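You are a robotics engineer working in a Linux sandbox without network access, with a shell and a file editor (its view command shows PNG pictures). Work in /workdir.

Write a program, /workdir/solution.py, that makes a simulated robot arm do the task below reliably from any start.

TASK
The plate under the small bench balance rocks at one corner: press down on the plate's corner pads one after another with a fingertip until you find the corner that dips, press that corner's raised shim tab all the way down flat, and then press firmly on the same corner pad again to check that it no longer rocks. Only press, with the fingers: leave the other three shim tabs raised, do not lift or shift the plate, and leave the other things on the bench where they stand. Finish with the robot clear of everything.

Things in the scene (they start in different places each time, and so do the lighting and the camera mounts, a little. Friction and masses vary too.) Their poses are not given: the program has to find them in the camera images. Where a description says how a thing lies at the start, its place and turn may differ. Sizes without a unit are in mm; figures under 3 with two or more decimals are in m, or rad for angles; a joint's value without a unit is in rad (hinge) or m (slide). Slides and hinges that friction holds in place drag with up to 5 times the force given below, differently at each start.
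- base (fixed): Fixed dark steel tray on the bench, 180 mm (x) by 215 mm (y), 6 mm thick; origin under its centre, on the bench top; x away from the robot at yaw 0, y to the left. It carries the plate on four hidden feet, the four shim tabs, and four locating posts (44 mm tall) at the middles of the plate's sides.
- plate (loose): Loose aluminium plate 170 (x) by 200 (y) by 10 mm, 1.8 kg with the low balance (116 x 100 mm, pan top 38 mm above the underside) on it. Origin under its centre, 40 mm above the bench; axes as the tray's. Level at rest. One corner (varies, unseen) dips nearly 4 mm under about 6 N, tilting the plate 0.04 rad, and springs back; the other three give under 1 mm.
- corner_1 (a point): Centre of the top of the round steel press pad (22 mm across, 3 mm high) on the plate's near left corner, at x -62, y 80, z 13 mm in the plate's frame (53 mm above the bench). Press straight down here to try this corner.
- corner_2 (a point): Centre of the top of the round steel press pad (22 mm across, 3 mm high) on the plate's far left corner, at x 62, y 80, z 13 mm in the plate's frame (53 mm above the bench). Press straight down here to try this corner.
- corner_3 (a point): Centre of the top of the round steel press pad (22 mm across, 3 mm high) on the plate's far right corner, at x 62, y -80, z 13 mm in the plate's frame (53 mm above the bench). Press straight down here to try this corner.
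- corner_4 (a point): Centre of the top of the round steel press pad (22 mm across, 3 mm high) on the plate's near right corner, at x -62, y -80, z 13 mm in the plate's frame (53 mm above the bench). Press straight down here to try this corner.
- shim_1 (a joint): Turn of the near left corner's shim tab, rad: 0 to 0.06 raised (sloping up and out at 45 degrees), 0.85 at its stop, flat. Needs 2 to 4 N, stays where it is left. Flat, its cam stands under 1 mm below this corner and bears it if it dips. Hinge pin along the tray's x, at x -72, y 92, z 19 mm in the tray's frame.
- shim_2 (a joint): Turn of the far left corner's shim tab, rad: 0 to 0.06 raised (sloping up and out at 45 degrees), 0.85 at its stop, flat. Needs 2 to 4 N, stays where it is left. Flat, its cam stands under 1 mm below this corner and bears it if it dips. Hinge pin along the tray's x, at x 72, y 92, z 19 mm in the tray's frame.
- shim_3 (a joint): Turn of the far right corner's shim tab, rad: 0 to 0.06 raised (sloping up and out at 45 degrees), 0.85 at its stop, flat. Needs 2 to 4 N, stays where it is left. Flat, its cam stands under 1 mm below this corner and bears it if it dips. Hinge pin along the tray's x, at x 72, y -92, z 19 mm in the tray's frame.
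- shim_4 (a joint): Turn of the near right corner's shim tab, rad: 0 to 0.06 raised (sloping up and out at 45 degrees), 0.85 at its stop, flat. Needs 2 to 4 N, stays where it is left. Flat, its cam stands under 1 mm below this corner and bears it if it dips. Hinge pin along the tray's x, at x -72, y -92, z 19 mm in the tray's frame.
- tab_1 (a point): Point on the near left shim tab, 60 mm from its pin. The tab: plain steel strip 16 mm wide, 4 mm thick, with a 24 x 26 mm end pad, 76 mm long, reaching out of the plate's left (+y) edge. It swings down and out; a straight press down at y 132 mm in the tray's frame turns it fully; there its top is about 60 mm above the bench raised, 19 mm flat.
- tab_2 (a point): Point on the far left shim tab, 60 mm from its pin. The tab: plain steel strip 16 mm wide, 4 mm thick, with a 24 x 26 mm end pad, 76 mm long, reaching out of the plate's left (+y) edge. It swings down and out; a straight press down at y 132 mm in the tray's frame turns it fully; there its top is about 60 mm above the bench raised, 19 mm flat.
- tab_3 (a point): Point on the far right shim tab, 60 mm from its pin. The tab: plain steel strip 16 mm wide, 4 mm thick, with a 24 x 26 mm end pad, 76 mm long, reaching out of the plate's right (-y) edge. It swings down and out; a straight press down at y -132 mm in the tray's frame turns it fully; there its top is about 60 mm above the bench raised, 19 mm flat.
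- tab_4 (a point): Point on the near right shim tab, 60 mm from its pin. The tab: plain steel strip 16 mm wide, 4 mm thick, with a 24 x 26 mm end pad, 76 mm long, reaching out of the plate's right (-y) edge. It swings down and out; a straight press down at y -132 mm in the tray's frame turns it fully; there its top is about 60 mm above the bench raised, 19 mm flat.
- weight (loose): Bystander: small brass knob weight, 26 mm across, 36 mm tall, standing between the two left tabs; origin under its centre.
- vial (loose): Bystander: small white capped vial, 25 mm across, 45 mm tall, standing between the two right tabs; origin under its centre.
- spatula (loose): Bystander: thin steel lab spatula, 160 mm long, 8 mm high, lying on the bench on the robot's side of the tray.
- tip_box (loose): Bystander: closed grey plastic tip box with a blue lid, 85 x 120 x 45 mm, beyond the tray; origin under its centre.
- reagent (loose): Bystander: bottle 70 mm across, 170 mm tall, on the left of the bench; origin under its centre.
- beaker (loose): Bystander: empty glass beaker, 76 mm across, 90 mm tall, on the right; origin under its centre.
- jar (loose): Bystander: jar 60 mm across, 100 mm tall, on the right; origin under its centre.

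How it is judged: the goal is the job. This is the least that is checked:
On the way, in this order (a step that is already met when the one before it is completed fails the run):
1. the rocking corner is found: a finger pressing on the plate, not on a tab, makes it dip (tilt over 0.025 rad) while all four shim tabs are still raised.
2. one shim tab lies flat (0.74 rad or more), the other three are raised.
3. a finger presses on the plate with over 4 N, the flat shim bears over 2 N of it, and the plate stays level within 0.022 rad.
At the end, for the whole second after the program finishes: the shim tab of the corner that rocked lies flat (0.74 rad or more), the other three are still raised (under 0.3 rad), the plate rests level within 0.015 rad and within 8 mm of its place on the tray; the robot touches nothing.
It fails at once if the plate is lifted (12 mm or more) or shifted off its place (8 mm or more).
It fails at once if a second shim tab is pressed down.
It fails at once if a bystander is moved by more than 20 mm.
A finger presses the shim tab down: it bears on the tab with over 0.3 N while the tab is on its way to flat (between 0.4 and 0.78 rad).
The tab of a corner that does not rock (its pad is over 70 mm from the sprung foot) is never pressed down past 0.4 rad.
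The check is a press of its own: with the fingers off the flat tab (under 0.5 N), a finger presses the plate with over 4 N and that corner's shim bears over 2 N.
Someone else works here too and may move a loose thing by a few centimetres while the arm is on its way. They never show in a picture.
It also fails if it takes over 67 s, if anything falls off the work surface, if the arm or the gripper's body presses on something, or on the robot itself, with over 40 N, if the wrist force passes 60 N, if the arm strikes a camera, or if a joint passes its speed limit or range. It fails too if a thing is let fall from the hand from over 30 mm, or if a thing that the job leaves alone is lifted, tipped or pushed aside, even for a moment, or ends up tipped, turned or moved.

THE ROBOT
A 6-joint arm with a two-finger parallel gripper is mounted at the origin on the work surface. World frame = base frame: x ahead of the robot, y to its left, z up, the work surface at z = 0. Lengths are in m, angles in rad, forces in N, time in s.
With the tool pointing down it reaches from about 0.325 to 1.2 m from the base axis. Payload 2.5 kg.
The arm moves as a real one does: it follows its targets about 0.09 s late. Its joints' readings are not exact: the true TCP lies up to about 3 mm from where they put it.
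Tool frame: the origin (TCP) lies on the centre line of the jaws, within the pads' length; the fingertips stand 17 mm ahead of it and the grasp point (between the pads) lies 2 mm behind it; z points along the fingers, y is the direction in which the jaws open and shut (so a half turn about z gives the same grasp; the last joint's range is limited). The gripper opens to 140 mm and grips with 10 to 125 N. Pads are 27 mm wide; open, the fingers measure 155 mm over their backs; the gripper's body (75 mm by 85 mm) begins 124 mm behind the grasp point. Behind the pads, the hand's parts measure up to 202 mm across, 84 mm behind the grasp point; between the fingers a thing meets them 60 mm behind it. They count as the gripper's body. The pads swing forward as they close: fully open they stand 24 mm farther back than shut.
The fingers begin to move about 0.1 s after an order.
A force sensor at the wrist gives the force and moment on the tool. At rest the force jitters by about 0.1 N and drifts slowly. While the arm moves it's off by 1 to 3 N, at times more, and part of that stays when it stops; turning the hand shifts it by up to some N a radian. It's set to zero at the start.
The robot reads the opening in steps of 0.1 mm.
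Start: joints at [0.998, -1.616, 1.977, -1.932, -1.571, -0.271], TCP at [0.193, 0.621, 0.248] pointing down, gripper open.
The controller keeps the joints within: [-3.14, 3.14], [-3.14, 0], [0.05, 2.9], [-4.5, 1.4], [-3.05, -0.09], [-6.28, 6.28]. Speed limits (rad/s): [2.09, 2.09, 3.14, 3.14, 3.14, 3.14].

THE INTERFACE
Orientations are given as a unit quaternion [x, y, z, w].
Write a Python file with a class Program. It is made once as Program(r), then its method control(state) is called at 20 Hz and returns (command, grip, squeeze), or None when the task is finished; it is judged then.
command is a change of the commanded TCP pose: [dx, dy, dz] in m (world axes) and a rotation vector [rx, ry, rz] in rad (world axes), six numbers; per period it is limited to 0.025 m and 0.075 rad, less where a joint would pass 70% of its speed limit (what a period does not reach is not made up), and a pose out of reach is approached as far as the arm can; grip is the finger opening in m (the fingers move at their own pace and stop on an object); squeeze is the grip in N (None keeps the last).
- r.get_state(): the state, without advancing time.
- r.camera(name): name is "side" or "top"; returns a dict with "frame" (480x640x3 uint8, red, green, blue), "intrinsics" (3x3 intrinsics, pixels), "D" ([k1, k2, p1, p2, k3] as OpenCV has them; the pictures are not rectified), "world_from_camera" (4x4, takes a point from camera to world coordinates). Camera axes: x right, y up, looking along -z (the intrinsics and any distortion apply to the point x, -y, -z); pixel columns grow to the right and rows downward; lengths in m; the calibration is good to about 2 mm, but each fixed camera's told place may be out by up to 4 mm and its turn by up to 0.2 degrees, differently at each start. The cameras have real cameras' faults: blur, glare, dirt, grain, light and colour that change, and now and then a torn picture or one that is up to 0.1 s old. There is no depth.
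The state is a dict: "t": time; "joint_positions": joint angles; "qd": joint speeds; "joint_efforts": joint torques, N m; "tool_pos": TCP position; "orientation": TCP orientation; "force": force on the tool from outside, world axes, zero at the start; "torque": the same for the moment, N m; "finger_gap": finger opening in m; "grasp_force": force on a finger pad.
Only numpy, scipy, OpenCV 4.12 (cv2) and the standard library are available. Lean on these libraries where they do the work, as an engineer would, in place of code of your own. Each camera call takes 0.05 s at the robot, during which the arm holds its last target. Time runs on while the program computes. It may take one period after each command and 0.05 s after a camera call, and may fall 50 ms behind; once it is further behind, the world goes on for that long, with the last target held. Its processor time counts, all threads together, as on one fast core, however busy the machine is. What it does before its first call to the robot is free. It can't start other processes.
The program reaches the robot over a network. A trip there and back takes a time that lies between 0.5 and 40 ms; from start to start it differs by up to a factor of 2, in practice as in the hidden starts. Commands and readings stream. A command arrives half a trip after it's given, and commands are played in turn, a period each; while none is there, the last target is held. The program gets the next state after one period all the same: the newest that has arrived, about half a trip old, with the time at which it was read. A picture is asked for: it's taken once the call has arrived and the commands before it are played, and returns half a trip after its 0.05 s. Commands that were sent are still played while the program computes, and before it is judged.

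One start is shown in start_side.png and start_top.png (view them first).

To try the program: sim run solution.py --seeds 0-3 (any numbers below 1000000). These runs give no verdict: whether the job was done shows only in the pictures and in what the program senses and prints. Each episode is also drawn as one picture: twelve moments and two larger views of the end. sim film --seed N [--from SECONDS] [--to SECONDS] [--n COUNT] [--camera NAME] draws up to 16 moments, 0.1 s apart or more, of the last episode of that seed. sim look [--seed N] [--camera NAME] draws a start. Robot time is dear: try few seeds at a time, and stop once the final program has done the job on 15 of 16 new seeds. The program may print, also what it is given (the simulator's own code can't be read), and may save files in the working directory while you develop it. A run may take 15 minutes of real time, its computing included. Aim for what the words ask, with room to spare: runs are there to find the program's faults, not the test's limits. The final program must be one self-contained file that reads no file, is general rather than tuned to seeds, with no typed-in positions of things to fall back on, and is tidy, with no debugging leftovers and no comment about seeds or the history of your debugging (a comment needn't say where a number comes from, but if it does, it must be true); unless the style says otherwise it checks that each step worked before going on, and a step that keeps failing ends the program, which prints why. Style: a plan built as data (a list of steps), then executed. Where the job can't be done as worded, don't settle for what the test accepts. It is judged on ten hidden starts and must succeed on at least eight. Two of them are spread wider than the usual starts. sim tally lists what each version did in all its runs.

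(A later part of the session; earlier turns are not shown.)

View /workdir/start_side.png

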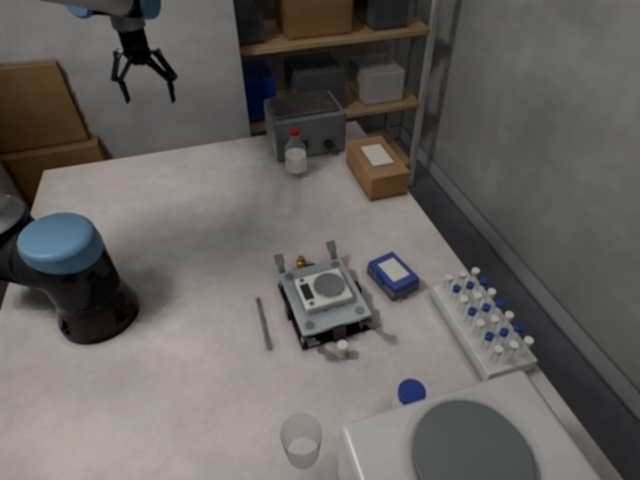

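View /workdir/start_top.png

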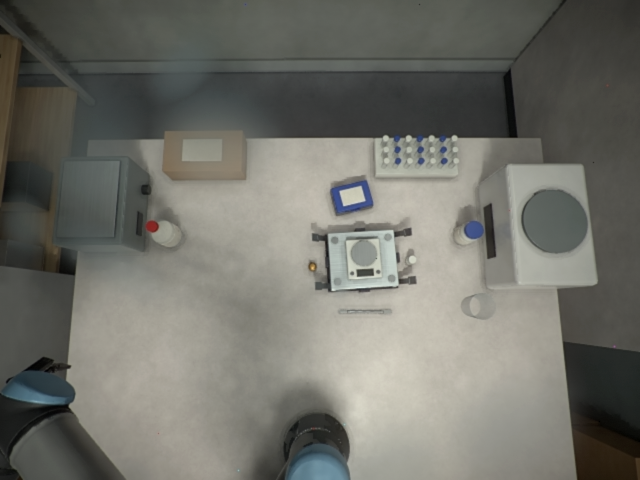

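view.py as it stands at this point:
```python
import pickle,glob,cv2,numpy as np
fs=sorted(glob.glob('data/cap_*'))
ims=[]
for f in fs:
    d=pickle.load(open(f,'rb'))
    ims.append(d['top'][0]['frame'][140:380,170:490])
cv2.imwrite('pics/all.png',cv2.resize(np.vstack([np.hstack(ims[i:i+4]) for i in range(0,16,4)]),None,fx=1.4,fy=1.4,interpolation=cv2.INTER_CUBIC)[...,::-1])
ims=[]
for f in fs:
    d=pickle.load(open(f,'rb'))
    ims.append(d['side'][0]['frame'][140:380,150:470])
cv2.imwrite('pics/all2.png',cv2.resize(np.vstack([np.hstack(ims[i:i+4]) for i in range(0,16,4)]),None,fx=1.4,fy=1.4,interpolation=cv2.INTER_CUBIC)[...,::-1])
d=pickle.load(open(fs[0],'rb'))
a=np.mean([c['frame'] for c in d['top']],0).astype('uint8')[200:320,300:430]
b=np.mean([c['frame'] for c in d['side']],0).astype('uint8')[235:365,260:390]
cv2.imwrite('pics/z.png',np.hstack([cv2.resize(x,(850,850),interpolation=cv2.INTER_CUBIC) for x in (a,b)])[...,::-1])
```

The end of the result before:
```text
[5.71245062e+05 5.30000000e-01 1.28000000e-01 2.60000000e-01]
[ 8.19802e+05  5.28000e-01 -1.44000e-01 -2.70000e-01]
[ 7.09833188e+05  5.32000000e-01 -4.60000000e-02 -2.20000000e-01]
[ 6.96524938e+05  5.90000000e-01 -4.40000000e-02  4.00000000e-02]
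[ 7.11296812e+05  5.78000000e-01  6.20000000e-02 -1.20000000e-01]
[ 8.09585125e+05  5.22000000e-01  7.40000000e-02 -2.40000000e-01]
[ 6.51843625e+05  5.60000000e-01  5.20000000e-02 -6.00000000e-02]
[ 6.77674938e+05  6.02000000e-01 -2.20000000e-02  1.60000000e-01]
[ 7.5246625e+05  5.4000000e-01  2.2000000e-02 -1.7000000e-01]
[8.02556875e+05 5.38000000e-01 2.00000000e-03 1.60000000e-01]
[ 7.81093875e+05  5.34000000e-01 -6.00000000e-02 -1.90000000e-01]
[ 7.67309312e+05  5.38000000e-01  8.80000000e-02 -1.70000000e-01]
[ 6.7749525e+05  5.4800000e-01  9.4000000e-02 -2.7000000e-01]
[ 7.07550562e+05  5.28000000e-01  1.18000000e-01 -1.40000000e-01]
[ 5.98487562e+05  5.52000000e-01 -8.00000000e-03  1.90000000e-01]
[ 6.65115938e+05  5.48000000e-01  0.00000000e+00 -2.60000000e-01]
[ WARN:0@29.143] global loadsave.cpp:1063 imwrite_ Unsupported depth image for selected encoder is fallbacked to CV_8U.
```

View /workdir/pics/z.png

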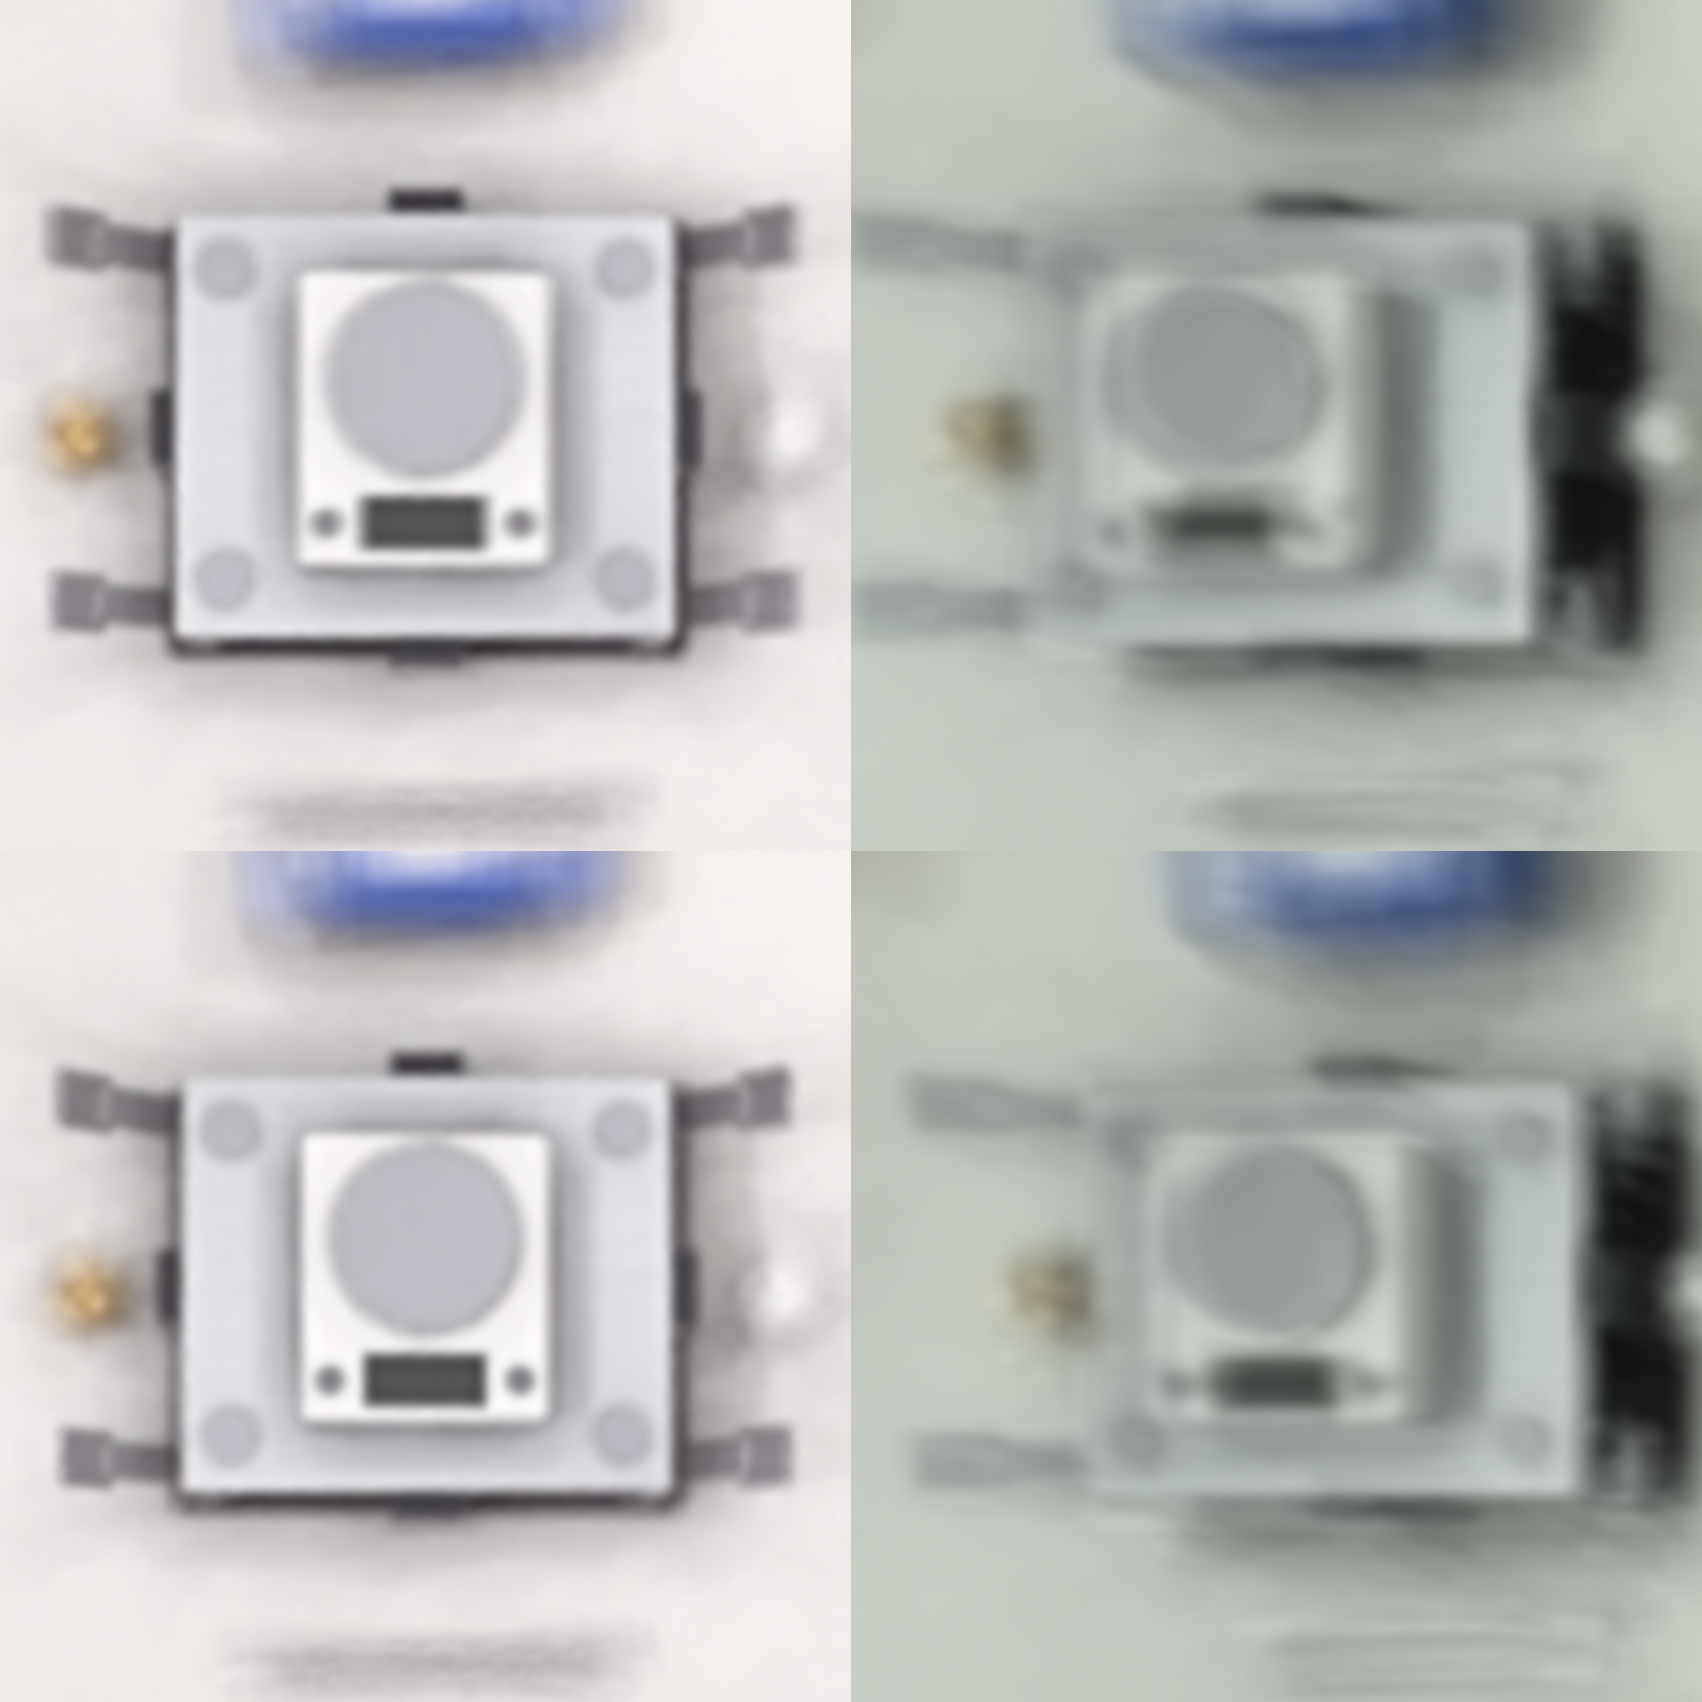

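```bash
cd /workdir; cat > solution.py <<'E'
"""Find the rocking corner of the balance plate, shim it, and check it.

The tray is found by fitting an edge model to both cameras' pictures. The rest is done by
touch, with the shut fingers pointing down. PLAN, near the end, lists the steps.
Units are m, rad, N and s. Heights are those of the fingertips.
"""
from collections import namedtuple

import cv2
import numpy as np
from scipy.ndimage import map_coordinates
from scipy.optimize import minimize
from scipy.spatial.transform import Rotation

PERIOD = 0.05
TIP_AHEAD = 0.017           # fingertips ahead of the TCP
SQUEEZE = 60.0

# Geometry in the tray's frame.
CORNER_SIGNS = {1: (-1, 1), 2: (1, 1), 3: (1, -1), 4: (-1, -1)}
PAD_XY = np.array([0.062, 0.080])
TAB_XY = np.array([0.076, 0.132])   # x is 4 mm off the tab's middle, away from the weight or vial
PLATE_Z = 0.050
PAD_Z = 0.053
BALANCE_Z = 0.074
PAN_Z = 0.078
TAB_END_Z = 0.076           # highest point of a raised tab
TAB_FLAT_Z = 0.019
HOP_Z = 0.100               # clears everything on and beside the tray
CLEAR_Z = 0.200

# Vision.
FRAMES = 3
SEARCH_X = (0.20, 1.00)     # the bench ahead of the robot
SEARCH_Y = (-0.50, 0.50)
SEARCH_YAWS = np.arange(-0.9, 0.91, 0.04)
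CELL = 0.004
MIN_FIT = 0.25
MAX_CAMERA_GAP = 0.022
MAX_CAMERA_TURN = 0.05

# Motion and touch.
TRAVEL_SPEED = 0.35
TRAVEL_ACCEL = 0.9
TURN_SPEED = 1.0
STANDOFF = 0.008
TOUCH_FORCE = 1.0
TRY_FORCE = 10.0
CHECK_FORCE = 14.0
DIP_TRAVEL = 0.0025


class StepFailed(Exception):
    """A step's own check did not pass."""


# ---------------------------------------------------------------- vision

def to_world(pose, points):
    """Points in the tray's frame to the world; pose is the tray's (x, y, yaw)."""
    return Rotation.from_euler("z", pose[2]).apply(points) + [pose[0], pose[1], 0.0]


def rectangle(x, y, z, half_x, half_y):
    """Edge samples (point, unit tangent) round a level rectangle."""
    corners = np.array([(x + sx * half_x, y + sy * half_y, z) for sx, sy in CORNER_SIGNS.values()])
    samples = []
    for start, side in zip(corners, np.roll(corners, -1, axis=0) - corners):
        length = np.linalg.norm(side)
        count = round(length / CELL)
        samples += [(start + side * (i + 0.5) / count, side / length) for i in range(count)]
    return samples


def circle(x, y, z, radius):
    """Edge samples (point, unit tangent) round a level circle."""
    angles = np.linspace(0, 2 * np.pi, round(2 * np.pi * radius / CELL), endpoint=False)
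    return [((x + radius * np.cos(a), y + radius * np.sin(a), z), (-np.sin(a), np.cos(a), 0.0))
            for a in angles]


# The edge model by height: plate and pads; balance case, display and pan.
LAYERS = {
    PLATE_Z: np.concatenate(
        [rectangle(0, 0, PLATE_Z, 0.085, 0.100)]
        + [circle(*(PAD_XY * signs), PAD_Z, 0.011) for signs in CORNER_SIGNS.values()]),
    BALANCE_Z: np.concatenate([
        rectangle(0, 0, BALANCE_Z, 0.058, 0.050),
        rectangle(-0.042, 0, BALANCE_Z, 0.010, 0.024),
        circle(0.014, 0, PAN_Z, 0.038)]),
}
EDGES = np.concatenate(list(LAYERS.values()))


def edge_field(image, blur):
    """Edge directions as doubled angles (two channels), so that light on dark and dark on
    light look alike. The length saturates at 1 for edges that stand out locally."""
    image = cv2.GaussianBlur(image, (0, 0), blur)
    gx = cv2.Scharr(image, cv2.CV_32F, 1, 0, scale=1 / 32)
    gy = cv2.Scharr(image, cv2.CV_32F, 0, 1, scale=1 / 32)
    energy = gx * gx + gy * gy
    scale = energy + 0.5 * cv2.blur(energy, (31, 31)) + 2.0
    return np.dstack([(gy * gy - gx * gx) / scale, -2 * gx * gy / scale])


def doubled(tangents):
    """Tangents in edge_field's encoding."""
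    angle = 2 * np.arctan2(tangents[:, 1], tangents[:, 0])
    return np.column_stack([np.cos(angle), np.sin(angle)])


class View:
    """One camera's calibration and the median of a few of its pictures."""

    def __init__(self, shots):
        self.grey = np.median([s["frame"].mean(axis=2) for s in shots], axis=0).astype(np.float32)
        self.field = edge_field(self.grey, 0.6)
        self.intrinsics = np.asarray(shots[0]["intrinsics"], float)
        self.distortion = np.asarray(shots[0]["D"], float)
        mount = np.asarray(shots[0]["world_from_camera"], float)
        self.origin = mount[:3, 3]
        self.axes = mount[:3, :3] * [1, -1, -1]

    def project(self, points):
        local = (points - self.origin) @ self.axes
        pixels, _ = cv2.projectPoints(local, np.zeros(3), np.zeros(3),
                                      self.intrinsics, self.distortion)
        return pixels[:, 0]

    def plan_view(self, z):
        """The picture laid on the search area at height z: x by column, y by row."""
        first_cell = np.array([SEARCH_X[0], SEARCH_Y[0], z]) - self.origin
        ray_from_cell = self.axes.T @ np.column_stack([(CELL, 0, 0), (0, CELL, 0), first_cell])
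        size = (round(np.ptp(SEARCH_X) / CELL), round(np.ptp(SEARCH_Y) / CELL))
        maps = cv2.initUndistortRectifyMap(self.intrinsics, self.distortion,
                                           np.linalg.inv(ray_from_cell), np.eye(3),
                                           size, cv2.CV_32FC1)
        return cv2.remap(self.grey, *maps, cv2.INTER_LINEAR, borderMode=cv2.BORDER_REPLICATE)

    def fit(self, pose):
        """How well the model at this pose lies on the picture's edges, from -1 to 1."""
        pixels = self.project(to_world(pose, EDGES[:, 0]))
        ahead = self.project(to_world(pose, EDGES[:, 0] + 0.001 * EDGES[:, 1]))
        seen = [map_coordinates(self.field[..., i], pixels.T[::-1], order=1) for i in (0, 1)]
        return np.sum(doubled(ahead - pixels).T * seen) / len(pixels)

    def refine(self, guess):
        """The best pose near the guess, and its fit."""
        offsets = np.linspace(-0.012, 0.012, 9)
        start = max((guess + [dx, dy, 0] for dx in offsets for dy in offsets), key=self.fit)
        simplex = np.vstack([start, start + np.diag([0.002, 0.002, 0.02])])
        best = minimize(lambda pose: -self.fit(pose), start, method="Nelder-Mead",
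                        options={"initial_simplex": simplex, "xatol": 2e-4, "fatol": 1e-3})
        return best.x, -best.fun


def search_bench(views):
    """A rough tray pose, from matching the model all over the search area."""
    fields = np.dstack([sum(edge_field(view.plan_view(z), 0.6) for view in views) for z in LAYERS])
    fields = cv2.GaussianBlur(fields, (0, 0), 0.7)
    half = int(np.linalg.norm(EDGES[:, 0, :2], axis=1).max() / CELL) + 1
    matches = []
    for yaw in SEARCH_YAWS:
        template = np.zeros((2 * half + 1, 2 * half + 1, fields.shape[2]), np.float32)
        for i, edges in enumerate(LAYERS.values()):
            cells = np.rint(to_world((0, 0, yaw), edges[:, 0]) / CELL).astype(int) + half
            np.add.at(template[..., 2 * i:2 * i + 2], (cells[:, 1], cells[:, 0]),
                      doubled(to_world((0, 0, yaw), edges[:, 1])))
        _, score, _, (col, row) = cv2.minMaxLoc(cv2.matchTemplate(fields, template, cv2.TM_CCORR))
        matches.append((score, SEARCH_X[0] + (col + half) * CELL,
                        SEARCH_Y[0] + (row + half) * CELL, yaw))
    return np.array(max(matches)[1:])


def locate_tray(views):
    """The tray's (x, y, yaw), from those cameras that show it clearly."""
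    guess = search_bench(views)
    results = [(view, *view.refine(guess)) for view in views]
    clear = [(view, pose) for view, pose, fit in results if fit >= MIN_FIT]
    if not clear:
        raise StepFailed("neither camera shows the plate clearly")
    poses = np.array([pose for _, pose in clear])
    spread = np.ptp(poses, axis=0)
    if np.linalg.norm(spread[:2]) > MAX_CAMERA_GAP or spread[2] > MAX_CAMERA_TURN:
        raise StepFailed("the cameras disagree about where the plate is")
    # Take the point in the plate's plane that is nearest to the cameras' lines of sight.
    weights = []
    for view, pose in clear:
        sight = np.array([pose[0], pose[1], PLATE_Z]) - view.origin
        weights.append(np.eye(2) - np.outer(sight[:2], sight[:2]) / (sight @ sight))
    xy = np.linalg.solve(sum(weights), sum(w @ pose[:2] for w, pose in zip(weights, poses)))
    return np.append(xy, poses[:, 2].mean())
E
cat > vtest.py <<'E'
import pickle,glob,time,numpy as np,cv2
from solution import *
np.set_printoptions(precision=4,suppress=True,linewidth=200)
ims=[]
for f in sorted(glob.glob('data/cap_*')):
    d=pickle.load(open(f,'rb')); t=time.process_time()
    vs=[View(d[c][:3]) for c in ('top','side')]
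    p=locate_tray(vs); t=time.process_time()-t
    g=search_bench(vs); rs=[v.refine(g) for v in vs]
    print(p,(rs[0][0]-rs[1][0])*1000,'fit %.2f %.2f'%(rs[0][1],rs[1][1]),'wrong %.2f'%max(v.refine(g+o)[1] for v in vs for o in ([.03,0,0],[0,.03,0],[0,-.03,0],[-.03,0,0],[0,.05,0])),'single',[round(float(np.abs(search_bench([v])-p)[:2].max()),3) for v in vs],'t %.2f'%t)
    for v,r,c in zip(vs,rs,('top','side')):
        uv=v.project(to_world(r[0],EDGES[:,0])); o=(uv.mean(0)-56).astype(int)
        im=cv2.resize(d[c][0]['frame'][o[1]:o[1]+112,o[0]:o[0]+112],None,fx=2,fy=2,interpolation=cv2.INTER_CUBIC)
        for q in (uv-o)*2+.5: im[int(round(q[1])),int(round(q[0]))]=(255,0,0)
        ims.append(im)
cv2.imwrite('pics/z.png',np.vstack([np.hstack(ims[i:i+8]) for i in range(0,32,8)])[...,::-1])
E
python3 vtest.py
```

View /workdir/pics/z.png

```text
[0.5304 0.1216 0.2464] [-2.9374 15.3816 19.3369] fit 0.55 0.56 wrong 0.56 single [0.006, 0.01] t 0.42
[ 0.5249 -0.1454 -0.2726] [ 5.2983  5.9753 -0.1931] fit 0.69 0.61 wrong 0.69 single [0.003, 0.003] t 0.40
[ 0.5305 -0.0454 -0.2282] [ 1.6339 -2.0063 -4.796 ] fit 0.69 0.58 wrong 0.35 single [0.003, 0.002] t 0.38
[ 0.5901 -0.0449  0.0495] [ 0.4434  2.8089 -6.0643] fit 0.66 0.59 wrong 0.66 single [0.002, 0.003] t 0.38
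[ 0.5766  0.0624 -0.1234] [-0.1064  1.4059 -0.5619] fit 0.65 0.53 wrong 0.65 single [0.002, 0.002] t 0.38
[ 0.5224  0.0736 -0.2374] [ 0.7994  3.698  -4.5981] fit 0.72 0.55 wrong 0.72 single [0.002, 0.002] t 0.40
[ 0.561   0.0517 -0.0698] [-2.8124  1.1263  3.3596] fit 0.60 0.57 wrong 0.60 single [0.001, 0.003] t 0.38
[ 0.5965 -0.0241  0.1539] [ 9.0056  3.3721 -0.6167] fit 0.60 0.56 wrong 0.60 single [0.004, 0.004] t 0.37
[ 0.539   0.0229 -0.1514] [ 1.2935 -0.3266 -6.4874] fit 0.64 0.63 wrong 0.64 single [0.001, 0.001] t 0.38
[ 0.5379 -0.0003  0.1552] [1.9857 9.137  6.5923] fit 0.66 0.54 wrong 0.66 single [0.004, 0.004] t 0.37
[ 0.5334 -0.059  -0.2011] [ 1.3987 -3.1986  0.6212] fit 0.69 0.59 wrong 0.69 single [0.003, 0.003] t 0.37
[ 0.5347  0.0866 -0.1818] [ 5.6819  1.9168 -3.1998] fit 0.64 0.54 wrong 0.64 single [0.001, 0.003] t 0.38
[ 0.552   0.0932 -0.2649] [-4.3545  0.5377  2.6791] fit 0.52 0.52 wrong 0.52 single [0.004, 0.004] t 0.39
[ 0.5244  0.1182 -0.1321] [5.2549 1.2813 0.4756] fit 0.52 0.64 wrong 0.64 single [0.004, 0.004] t 0.40
[ 0.553  -0.013   0.2025] [-0.238   9.7103 -7.0801] fit 0.59 0.63 wrong 0.33 single [0.005, 0.007] t 0.39
[ 0.5474 -0.0019 -0.252 ] [1.1213 7.9164 5.8042] fit 0.51 0.58 wrong 0.58 single [0.002, 0.006] t 0.39
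```

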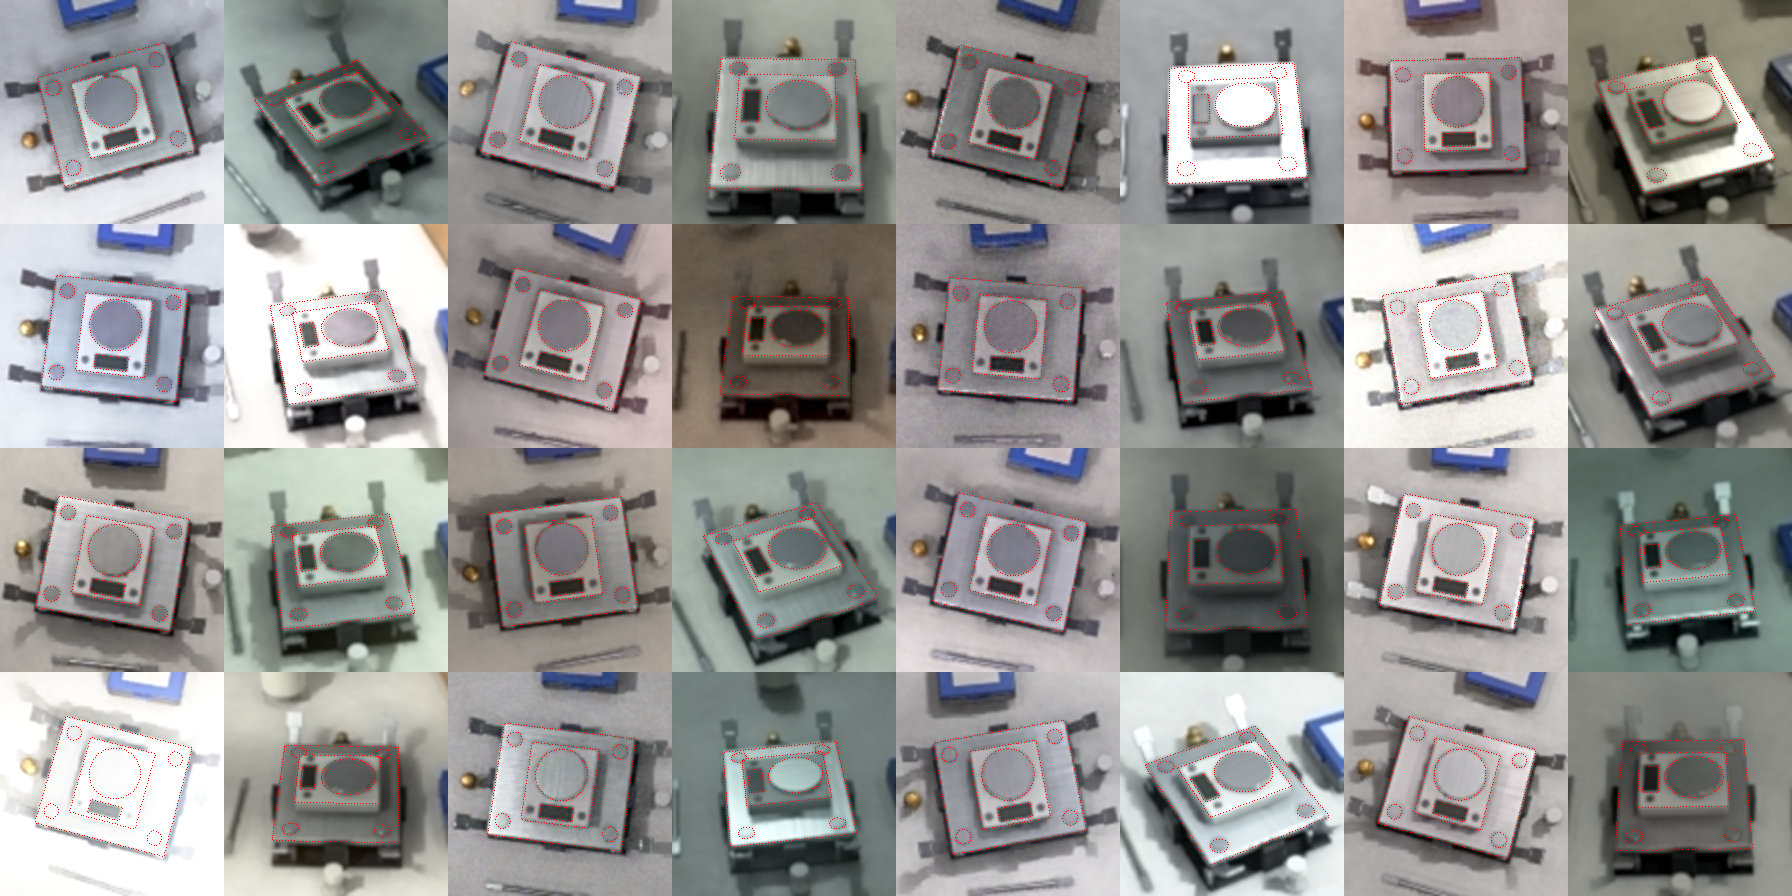

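```bash
cd /workdir; sed -i 's/^MIN_FIT = .*/MIN_FIT = 0.38/' solution.py; cp solution.py part1.py; cat > part2.py <<'E'


# ---------------------------------------------------------------- motion and touch

class Arm:
    """Moves of the fingertips. Each is a generator that yields one command per period."""

    def __init__(self, state):
        self.state = state
        self.force_zero = np.zeros(3)

    @property
    def tip(self):
        return np.asarray(self.state["tool_pos"]) - [0, 0, TIP_AHEAD]

    @property
    def force(self):
        return np.asarray(self.state["force"]) - self.force_zero

    def wait(self, seconds):
        for _ in range(round(seconds / PERIOD)):
            yield np.zeros(6)

    def zero_force(self):
        readings = []
        for command in self.wait(0.25):
            yield command
            readings.append(self.state["force"])
        self.force_zero = np.mean(readings, axis=0)

    def move(self, goal, yaw=None, speed=TRAVEL_SPEED):
        for _ in range(3):
            turn = np.zeros(3)
            if yaw is not None:
                wanted = Rotation.from_euler("xz", [np.pi, yaw])
                turn = (wanted * Rotation.from_quat(self.state["orientation"]).inv()).as_rotvec()
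            change = np.append(goal - self.tip, turn)
            distance, angle = np.linalg.norm(change[:3]), np.linalg.norm(turn)
            if distance < 0.001 and angle < 0.01:
                return
            duration = max(1.5 * distance / speed, 1.5 * angle / TURN_SPEED,
                           np.sqrt(6 * distance / TRAVEL_ACCEL))
            s = np.linspace(0, 1, int(duration / PERIOD) + 2)
            for share in np.diff(3 * s ** 2 - 2 * s ** 3):
                yield share * change
            yield from self.wait(0.25)
        raise StepFailed("the arm did not get to its goal")

class Program:
    def __init__(s, r):
        s.r=r; s.arm=Arm(r.get_state()); s.g=s.run(); s.log=[]; s.tag=0
    def at(s,xy,c,z): return to_world(s.pose,np.append(xy*CORNER_SIGNS[c],z))
    def press(s,F,v,zmin):
        a=s.arm
        while a.force[2]<F and a.tip[2]>zmin: yield np.array([0,0,-v*PERIOD,0,0,0])
        yield from a.wait(.6)
    def pad(s,c,F):
        a=s.arm
        yield from a.move(s.at(PAD_XY,c,HOP_Z),s.pose[2])
        yield from a.move(s.at(PAD_XY,c,PAD_Z+.007),s.pose[2])
        yield from a.zero_force()
        s.n+=1; s.tag=s.n
        yield from s.press(F,.003,.04)
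        z=a.tip[2]; s.tag=0
        yield from a.move(s.at(PAD_XY,c,HOP_Z),s.pose[2])
        return z
    def run(s):
        a=s.arm; s.n=0
        s.pose=locate_tray([View([s.r.camera(n) for _ in range(FRAMES)]) for n in ('top','side')])
        yield from a.move(s.at(PAD_XY,1,a.tip[2]),s.pose[2])
        z={}
        for c in (1,2,3,4): z[c]=yield from s.pad(c,10)
        print(z); c=min(z,key=z.get)
        yield from a.move(s.at(TAB_XY,c,HOP_Z),s.pose[2])
        yield from a.move(s.at(TAB_XY,c,.082),s.pose[2])
        yield from a.zero_force()
        s.n+=1; s.tag=s.n
        yield from s.press(30,.015,.027)
        yield from s.press(25,.003,.012)
        s.tag=0
        yield from a.move(s.at(TAB_XY,c,HOP_Z),s.pose[2])
        yield from s.pad(c,12)
    def control(s,st):
        s.arm.state=st
        c=next(s.g,None)
        if c is None:
            np.save('log.npy',s.log); return None
        s.log.append([st['t'],s.tag,*s.arm.tip,*s.arm.force,st['finger_gap'],c[2]])
        return c,0.0,SQUEEZE
E
cat part1.py part2.py > exp.py; sim run exp.py --seeds 0; python3 -c "import matplotlib; print(matplotlib.__version__)"
```

```text
seed 0: ran (47.6 s, 0.35 s of it while the program computed)
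  peaks (forces smoothed over 0.04 s; joint_speed as a share of its limit): {'wrist_N': 34.93, 'joint_speed': 0.41}
  printed:
    {1: np.float64(0.05342853226103246), 2: np.float64(0.05360726106991001), 3: np.float64(0.04973387327634707), 4: np.float64(0.05344928956642167)}
seed 0 drawn, picture: /workdir/pics/film_17_0.png
1 run
Traceback (most recent call last):
  File "<string>", line 1, in <module>
    import matplotlib; print(matplotlib.__version__)
    ^^^^^^^^^^^^^^^^^
ModuleNotFoundError: No module named 'matplotlib'
```

```bash
cd /workdir; cat > plot.py <<'E'
import numpy as np
L=np.load('log.npy')
np.set_printoptions(precision=2,suppress=True,linewidth=200)
for n in range(1,7):
    l=L[L[:,1]==n]
    print(n,l[0,0],l[-1,0],'gap',l[:,8].max())
    print(' '.join('%.2f:%.1f'%(r[4]*1e3,r[7])+('(%.0f,%.0f)'%(r[5],r[6]) if n==5 else '') for r in l))
E
python3 plot.py
```

View /workdir/pics/film_17_0.png

```text
1 6.3833 9.2833 gap 0.0
60.05:-0.1 60.06:0.1 60.02:0.1 59.90:0.2 59.76:0.1 59.62:0.1 59.46:0.1 59.30:0.3 59.16:0.1 59.02:0.2 58.86:0.2 58.70:0.3 58.56:0.2 58.40:0.1 58.25:-0.1 58.11:0.1 57.97:0.3 57.80:0.1 57.66:0.1 57.51:-0.1 57.35:0.1 57.21:0.1 57.06:-0.1 56.92:-0.0 56.76:0.0 56.60:0.1 56.46:0.1 56.32:0.2 56.16:-0.3 56.00:0.2 55.86:0.3 55.71:0.1 55.56:-0.2 55.41:-0.1 55.26:0.1 55.11:-0.2 54.97:0.1 54.80:0.3 54.66:-0.1 54.50:0.1 54.36:0.3 54.21:0.2 54.06:0.3 53.90:0.1 53.76:-0.0 53.61:1.9 53.54:8.6 53.49:14.2 53.44:18.9 53.43:21.0 53.42:20.8 53.41:20.7 53.43:20.8 53.42:20.7 53.44:20.6 53.43:20.6 53.43:20.6 53.43:20.5 53.43:20.6
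2 12.4333 15.2833 gap 0.0
60.02:-0.0 60.02:0.1 59.98:0.2 59.87:-0.1 59.73:0.3 59.58:-0.2 59.43:-0.1 59.28:0.1 59.13:0.2 58.97:0.1 58.83:-0.1 58.69:0.2 58.52:0.2 58.38:0.2 58.23:0.3 58.08:0.1 57.92:-0.1 57.77:-0.1 57.62:-0.1 57.48:-0.2 57.32:0.3 57.18:-0.0 57.03:-0.2 56.88:0.1 56.72:0.0 56.57:0.1 56.43:0.2 56.29:0.2 56.13:-0.0 55.98:-0.2 55.83:0.3 55.68:0.5 55.53:0.2 55.38:0.4 55.23:0.0 55.08:0.2 54.93:0.1 54.78:0.0 54.64:0.2 54.48:-0.1 54.33:-0.4 54.18:0.1 54.02:0.3 53.88:-0.2 53.75:3.7 53.70:8.1 53.65:12.0 53.61:15.5 53.59:16.4 53.60:16.3 53.62:16.2 53.61:16.2 53.61:16.2 53.61:16.2 53.60:16.2 53.61:16.1 53.59:16.0 53.61:16.1
3 18.5333 22.7333 gap 0.0
60.00:0.0 59.99:0.1 59.95:-0.3 59.84:0.0 59.70:0.3 59.53:0.2 59.39:0.0 59.25:0.1 59.10:-0.3 58.94:-0.2 58.80:-0.1 58.64:-0.2 58.50:0.0 58.34:0.3 58.20:0.3 58.04:-0.1 57.91:-0.5 57.74:-0.0 57.61:0.1 57.45:-0.4 57.32:-0.1 57.15:-0.1 56.99:-0.0 56.84:-0.2 56.69:0.2 56.55:0.1 56.39:-0.1 56.25:-0.0 56.10:-0.2 55.95:-0.0 55.79:-0.0 55.65:-0.1 55.50:0.2 55.35:0.1 55.20:-0.1 55.06:0.2 54.90:0.1 54.75:0.1 54.59:0.1 54.45:0.0 54.29:0.0 54.14:0.1 53.99:-0.1 53.85:0.0 53.72:1.9 53.60:2.3 53.47:3.1 53.35:3.0 53.22:2.9 53.08:3.5 52.95:3.6 52.80:3.6 52.69:3.7 52.53:4.0 52.39:4.1 52.27:4.3 52.12:4.3 51.98:4.2 51.85:4.4 51.70:4.6 51.58:4.7 51.42:4.4 51.29:4.5 51.15:4.5 51.01:4.7 50.86:5.0 50.73:5.0 50.58:5.4 50.45:5.5 50.31:5.2 50.17:5.5 50.04:7.1 49.93:9.0 49.84:11.0 49.78:13.5 49.74:14.3 49.73:14.6 49.73:14.5 49.73:14.6 49.73:14.5 49.74:14.4 49.73:14.4 49.74:14.2 49.74:14.3 49.75:14.4
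4 25.8833 28.7333 gap 0.0
59.97:-0.1 59.96:0.1 59.92:0.2 59.81:0.2 59.67:0.2 59.52:-0.3 59.37:-0.1 59.22:-0.0 59.07:-0.1 58.92:-0.0 58.76:-0.2 58.62:-0.2 58.47:0.1 58.31:-0.2 58.17:-0.1 58.02:-0.3 57.88:-0.2 57.71:-0.2 57.56:-0.1 57.42:-0.1 57.27:-0.2 57.12:-0.3 56.97:-0.3 56.81:0.3 56.67:-0.2 56.52:-0.1 56.37:-0.1 56.21:-0.4 56.07:-0.4 55.93:-0.5 55.77:-0.4 55.61:-0.1 55.47:0.0 55.32:-0.0 55.16:-0.0 55.01:0.0 54.87:-0.5 54.72:-0.2 54.57:-0.1 54.41:-0.2 54.27:-0.4 54.11:-0.1 53.96:-0.2 53.82:0.2 53.67:-0.2 53.56:5.4 53.50:10.6 53.45:15.2 53.43:17.4 53.43:17.2 53.45:17.2 53.44:16.9 53.45:17.2 53.45:17.2 53.44:16.9 53.44:17.1 53.42:16.9 53.44:16.8
5 31.7333 38.9333 gap 0.0
82.04:0.2(0,0) 82.02:-0.0(-0,0) 81.81:0.1(0,0) 81.26:-0.0(-0,0) 80.54:-0.3(-0,-0) 79.79:0.0(-0,0) 79.04:0.3(-0,0) 78.28:0.0(-0,0) 77.53:0.2(-0,0) 76.77:0.4(0,-0) 76.02:-0.2(-0,0) 75.28:-0.3(0,-0) 74.52:-0.4(-0,-0) 73.77:-0.0(-0,-0) 73.03:0.1(-0,-0) 72.29:0.6(-0,1) 71.52:-0.2(-0,0) 70.76:0.1(-0,0) 70.03:0.1(0,-1) 69.29:0.3(-0,-0) 68.51:0.1(-0,-0) 67.81:3.7(-0,0) 67.16:3.0(-0,0) 66.46:2.9(0,-0) 65.74:3.1(-0,-0) 65.01:3.2(-0,0) 64.27:3.2(-0,-0) 63.54:3.5(-0,0) 62.79:2.9(0,0) 62.05:3.8(0,0) 61.30:3.5(0,0) 60.55:3.3(0,1) 59.81:3.4(0,-0) 59.06:3.3(-0,-0) 58.32:4.0(-0,-0) 57.57:3.5(0,0) 56.81:3.8(-0,-1) 56.07:3.5(-0,-0) 55.33:3.4(0,-0) 54.57:3.8(0,-0) 53.83:3.4(-0,-0) 53.08:3.5(0,-1) 52.33:3.5(0,-1) 51.59:3.9(-0,-1) 50.85:3.9(-0,-1) 50.10:4.1(-0,-1) 49.36:4.2(-1,-1) 48.59:4.2(-0,-1) 47.86:3.7(-1,-1) 47.10:3.5(-1,-1) 46.37:3.2(-0,-2) 45.61:4.7(-1,-0) 44.86:2.8(-0,-2) 44.10:3.5(-0,-0) 43.36:4.6(-1,-1) 42.61:3.3(-0,-2) 41.87:2.8(-1,-1) 41.11:3.6(-0,-1) 40.36:4.5(-1,-1) 39.61:4.7(-0,-2) 38.87:4.0(-0,-2) 38.12:3.2(-0,-1) 37.37:3.3(-0,-1) 36.62:3.3(-1,-0) 35.88:2.9(-0,-0) 35.13:3.0(-0,-1) 34.37:3.1(-0,-1) 33.63:3.9(0,-2) 32.88:3.4(0,-2) 32.14:4.2(-1,-2) 31.40:4.0(-1,-2) 30.65:3.7(-1,-2) 29.90:3.9(-1,-2) 29.14:4.1(-1,-2) 28.41:3.5(-1,-3) 27.66:3.9(-1,-3) 26.90:3.7(-1,-3) 26.16:3.4(-0,-3) 25.65:3.0(-0,-3) 25.47:3.1(-1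,-3) 25.41:3.6(-1,-3) 25.40:3.4(-1,-3) 25.42:3.3(-1,-3) 25.40:3.3(-1,-3) 25.42:3.2(-1,-3) 25.41:3.3(-1,-3) 25.40:3.2(-1,-3) 25.41:3.5(-1,-3) 25.41:3.2(-1,-3) 25.41:3.2(-1,-3) 25.37:3.3(-1,-3) 25.26:3.4(-1,-3) 25.11:3.4(-1,-3) 24.97:3.0(-1,-3) 24.83:3.3(-1,-3) 24.65:3.2(-1,-3) 24.53:3.2(-0,-3) 24.38:3.5(-1,-3) 24.21:3.5(-1,-3) 24.07:3.1(-1,-3) 23.92:3.3(-1,-3) 23.76:3.3(-1,-3) 23.62:3.4(-1,-3) 23.47:3.3(-1,-3) 23.33:3.0(-1,-2) 23.16:3.6(-1,-3) 23.02:3.0(-1,-3) 22.87:3.4(-1,-3) 22.72:3.1(-1,-3) 22.57:3.4(-1,-3) 22.42:3.6(-1,-3) 22.27:3.2(-1,-2) 22.11:3.6(-1,-2) 21.96:3.8(-1,-3) 21.81:4.0(-1,-2) 21.66:3.9(-1,-2) 21.52:4.2(-1,-2) 21.36:4.2(-1,-2) 21.22:4.3(-1,-2) 21.07:4.2(-1,-2) 20.93:4.4(-1,-2) 20.78:4.4(-1,-2) 20.63:4.4(-1,-2) 20.46:4.5(-1,-2) 20.32:4.4(-1,-2) 20.17:4.3(-1,-2) 20.05:6.8(-2,-1) 19.97:10.3(-3,-0) 19.92:13.1(-4,0) 19.85:16.1(-5,1) 19.81:19.2(-6,2) 19.76:21.8(-7,3) 19.70:24.9(-8,4) 19.64:28.3(-9,5) 19.60:31.6(-11,6) 19.56:32.5(-11,7) 19.57:32.7(-11,7) 19.58:32.5(-11,7) 19.58:32.4(-11,7) 19.58:32.4(-11,6) 19.58:32.4(-11,7) 19.59:32.4(-11,7) 19.58:32.4(-11,7) 19.59:32.3(-11,6) 19.58:32.0(-11,7)
6 42.2333 45.3833 gap 0.0
60.00:0.2 59.96:-0.0 59.93:-0.2 59.83:-0.1 59.67:-0.0 59.54:-0.2 59.39:-0.1 59.24:0.1 59.08:0.1 58.94:0.1 58.79:-0.0 58.64:-0.0 58.48:-0.1 58.33:-0.1 58.19:-0.1 58.03:0.1 57.87:0.4 57.72:0.1 57.59:0.1 57.43:0.1 57.28:0.3 57.13:0.1 56.97:0.4 56.83:-0.2 56.68:-0.1 56.54:0.2 56.38:0.1 56.23:-0.1 56.08:-0.0 55.93:0.0 55.76:0.1 55.61:0.4 55.47:0.3 55.32:0.3 55.18:-0.1 55.04:0.1 54.87:0.1 54.73:0.0 54.58:0.1 54.43:-0.1 54.28:-0.0 54.13:-0.3 53.99:-0.2 53.83:-0.5 53.71:2.0 53.59:2.1 53.46:2.6 53.32:2.8 53.19:3.1 53.06:4.0 52.97:7.2 52.90:10.8 52.84:14.0 52.77:17.0 52.78:18.2 52.76:18.2 52.76:18.5 52.75:18.2 52.76:18.1 52.75:18.1 52.76:18.0 52.76:18.1 52.76:18.0 52.76:18.0
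```

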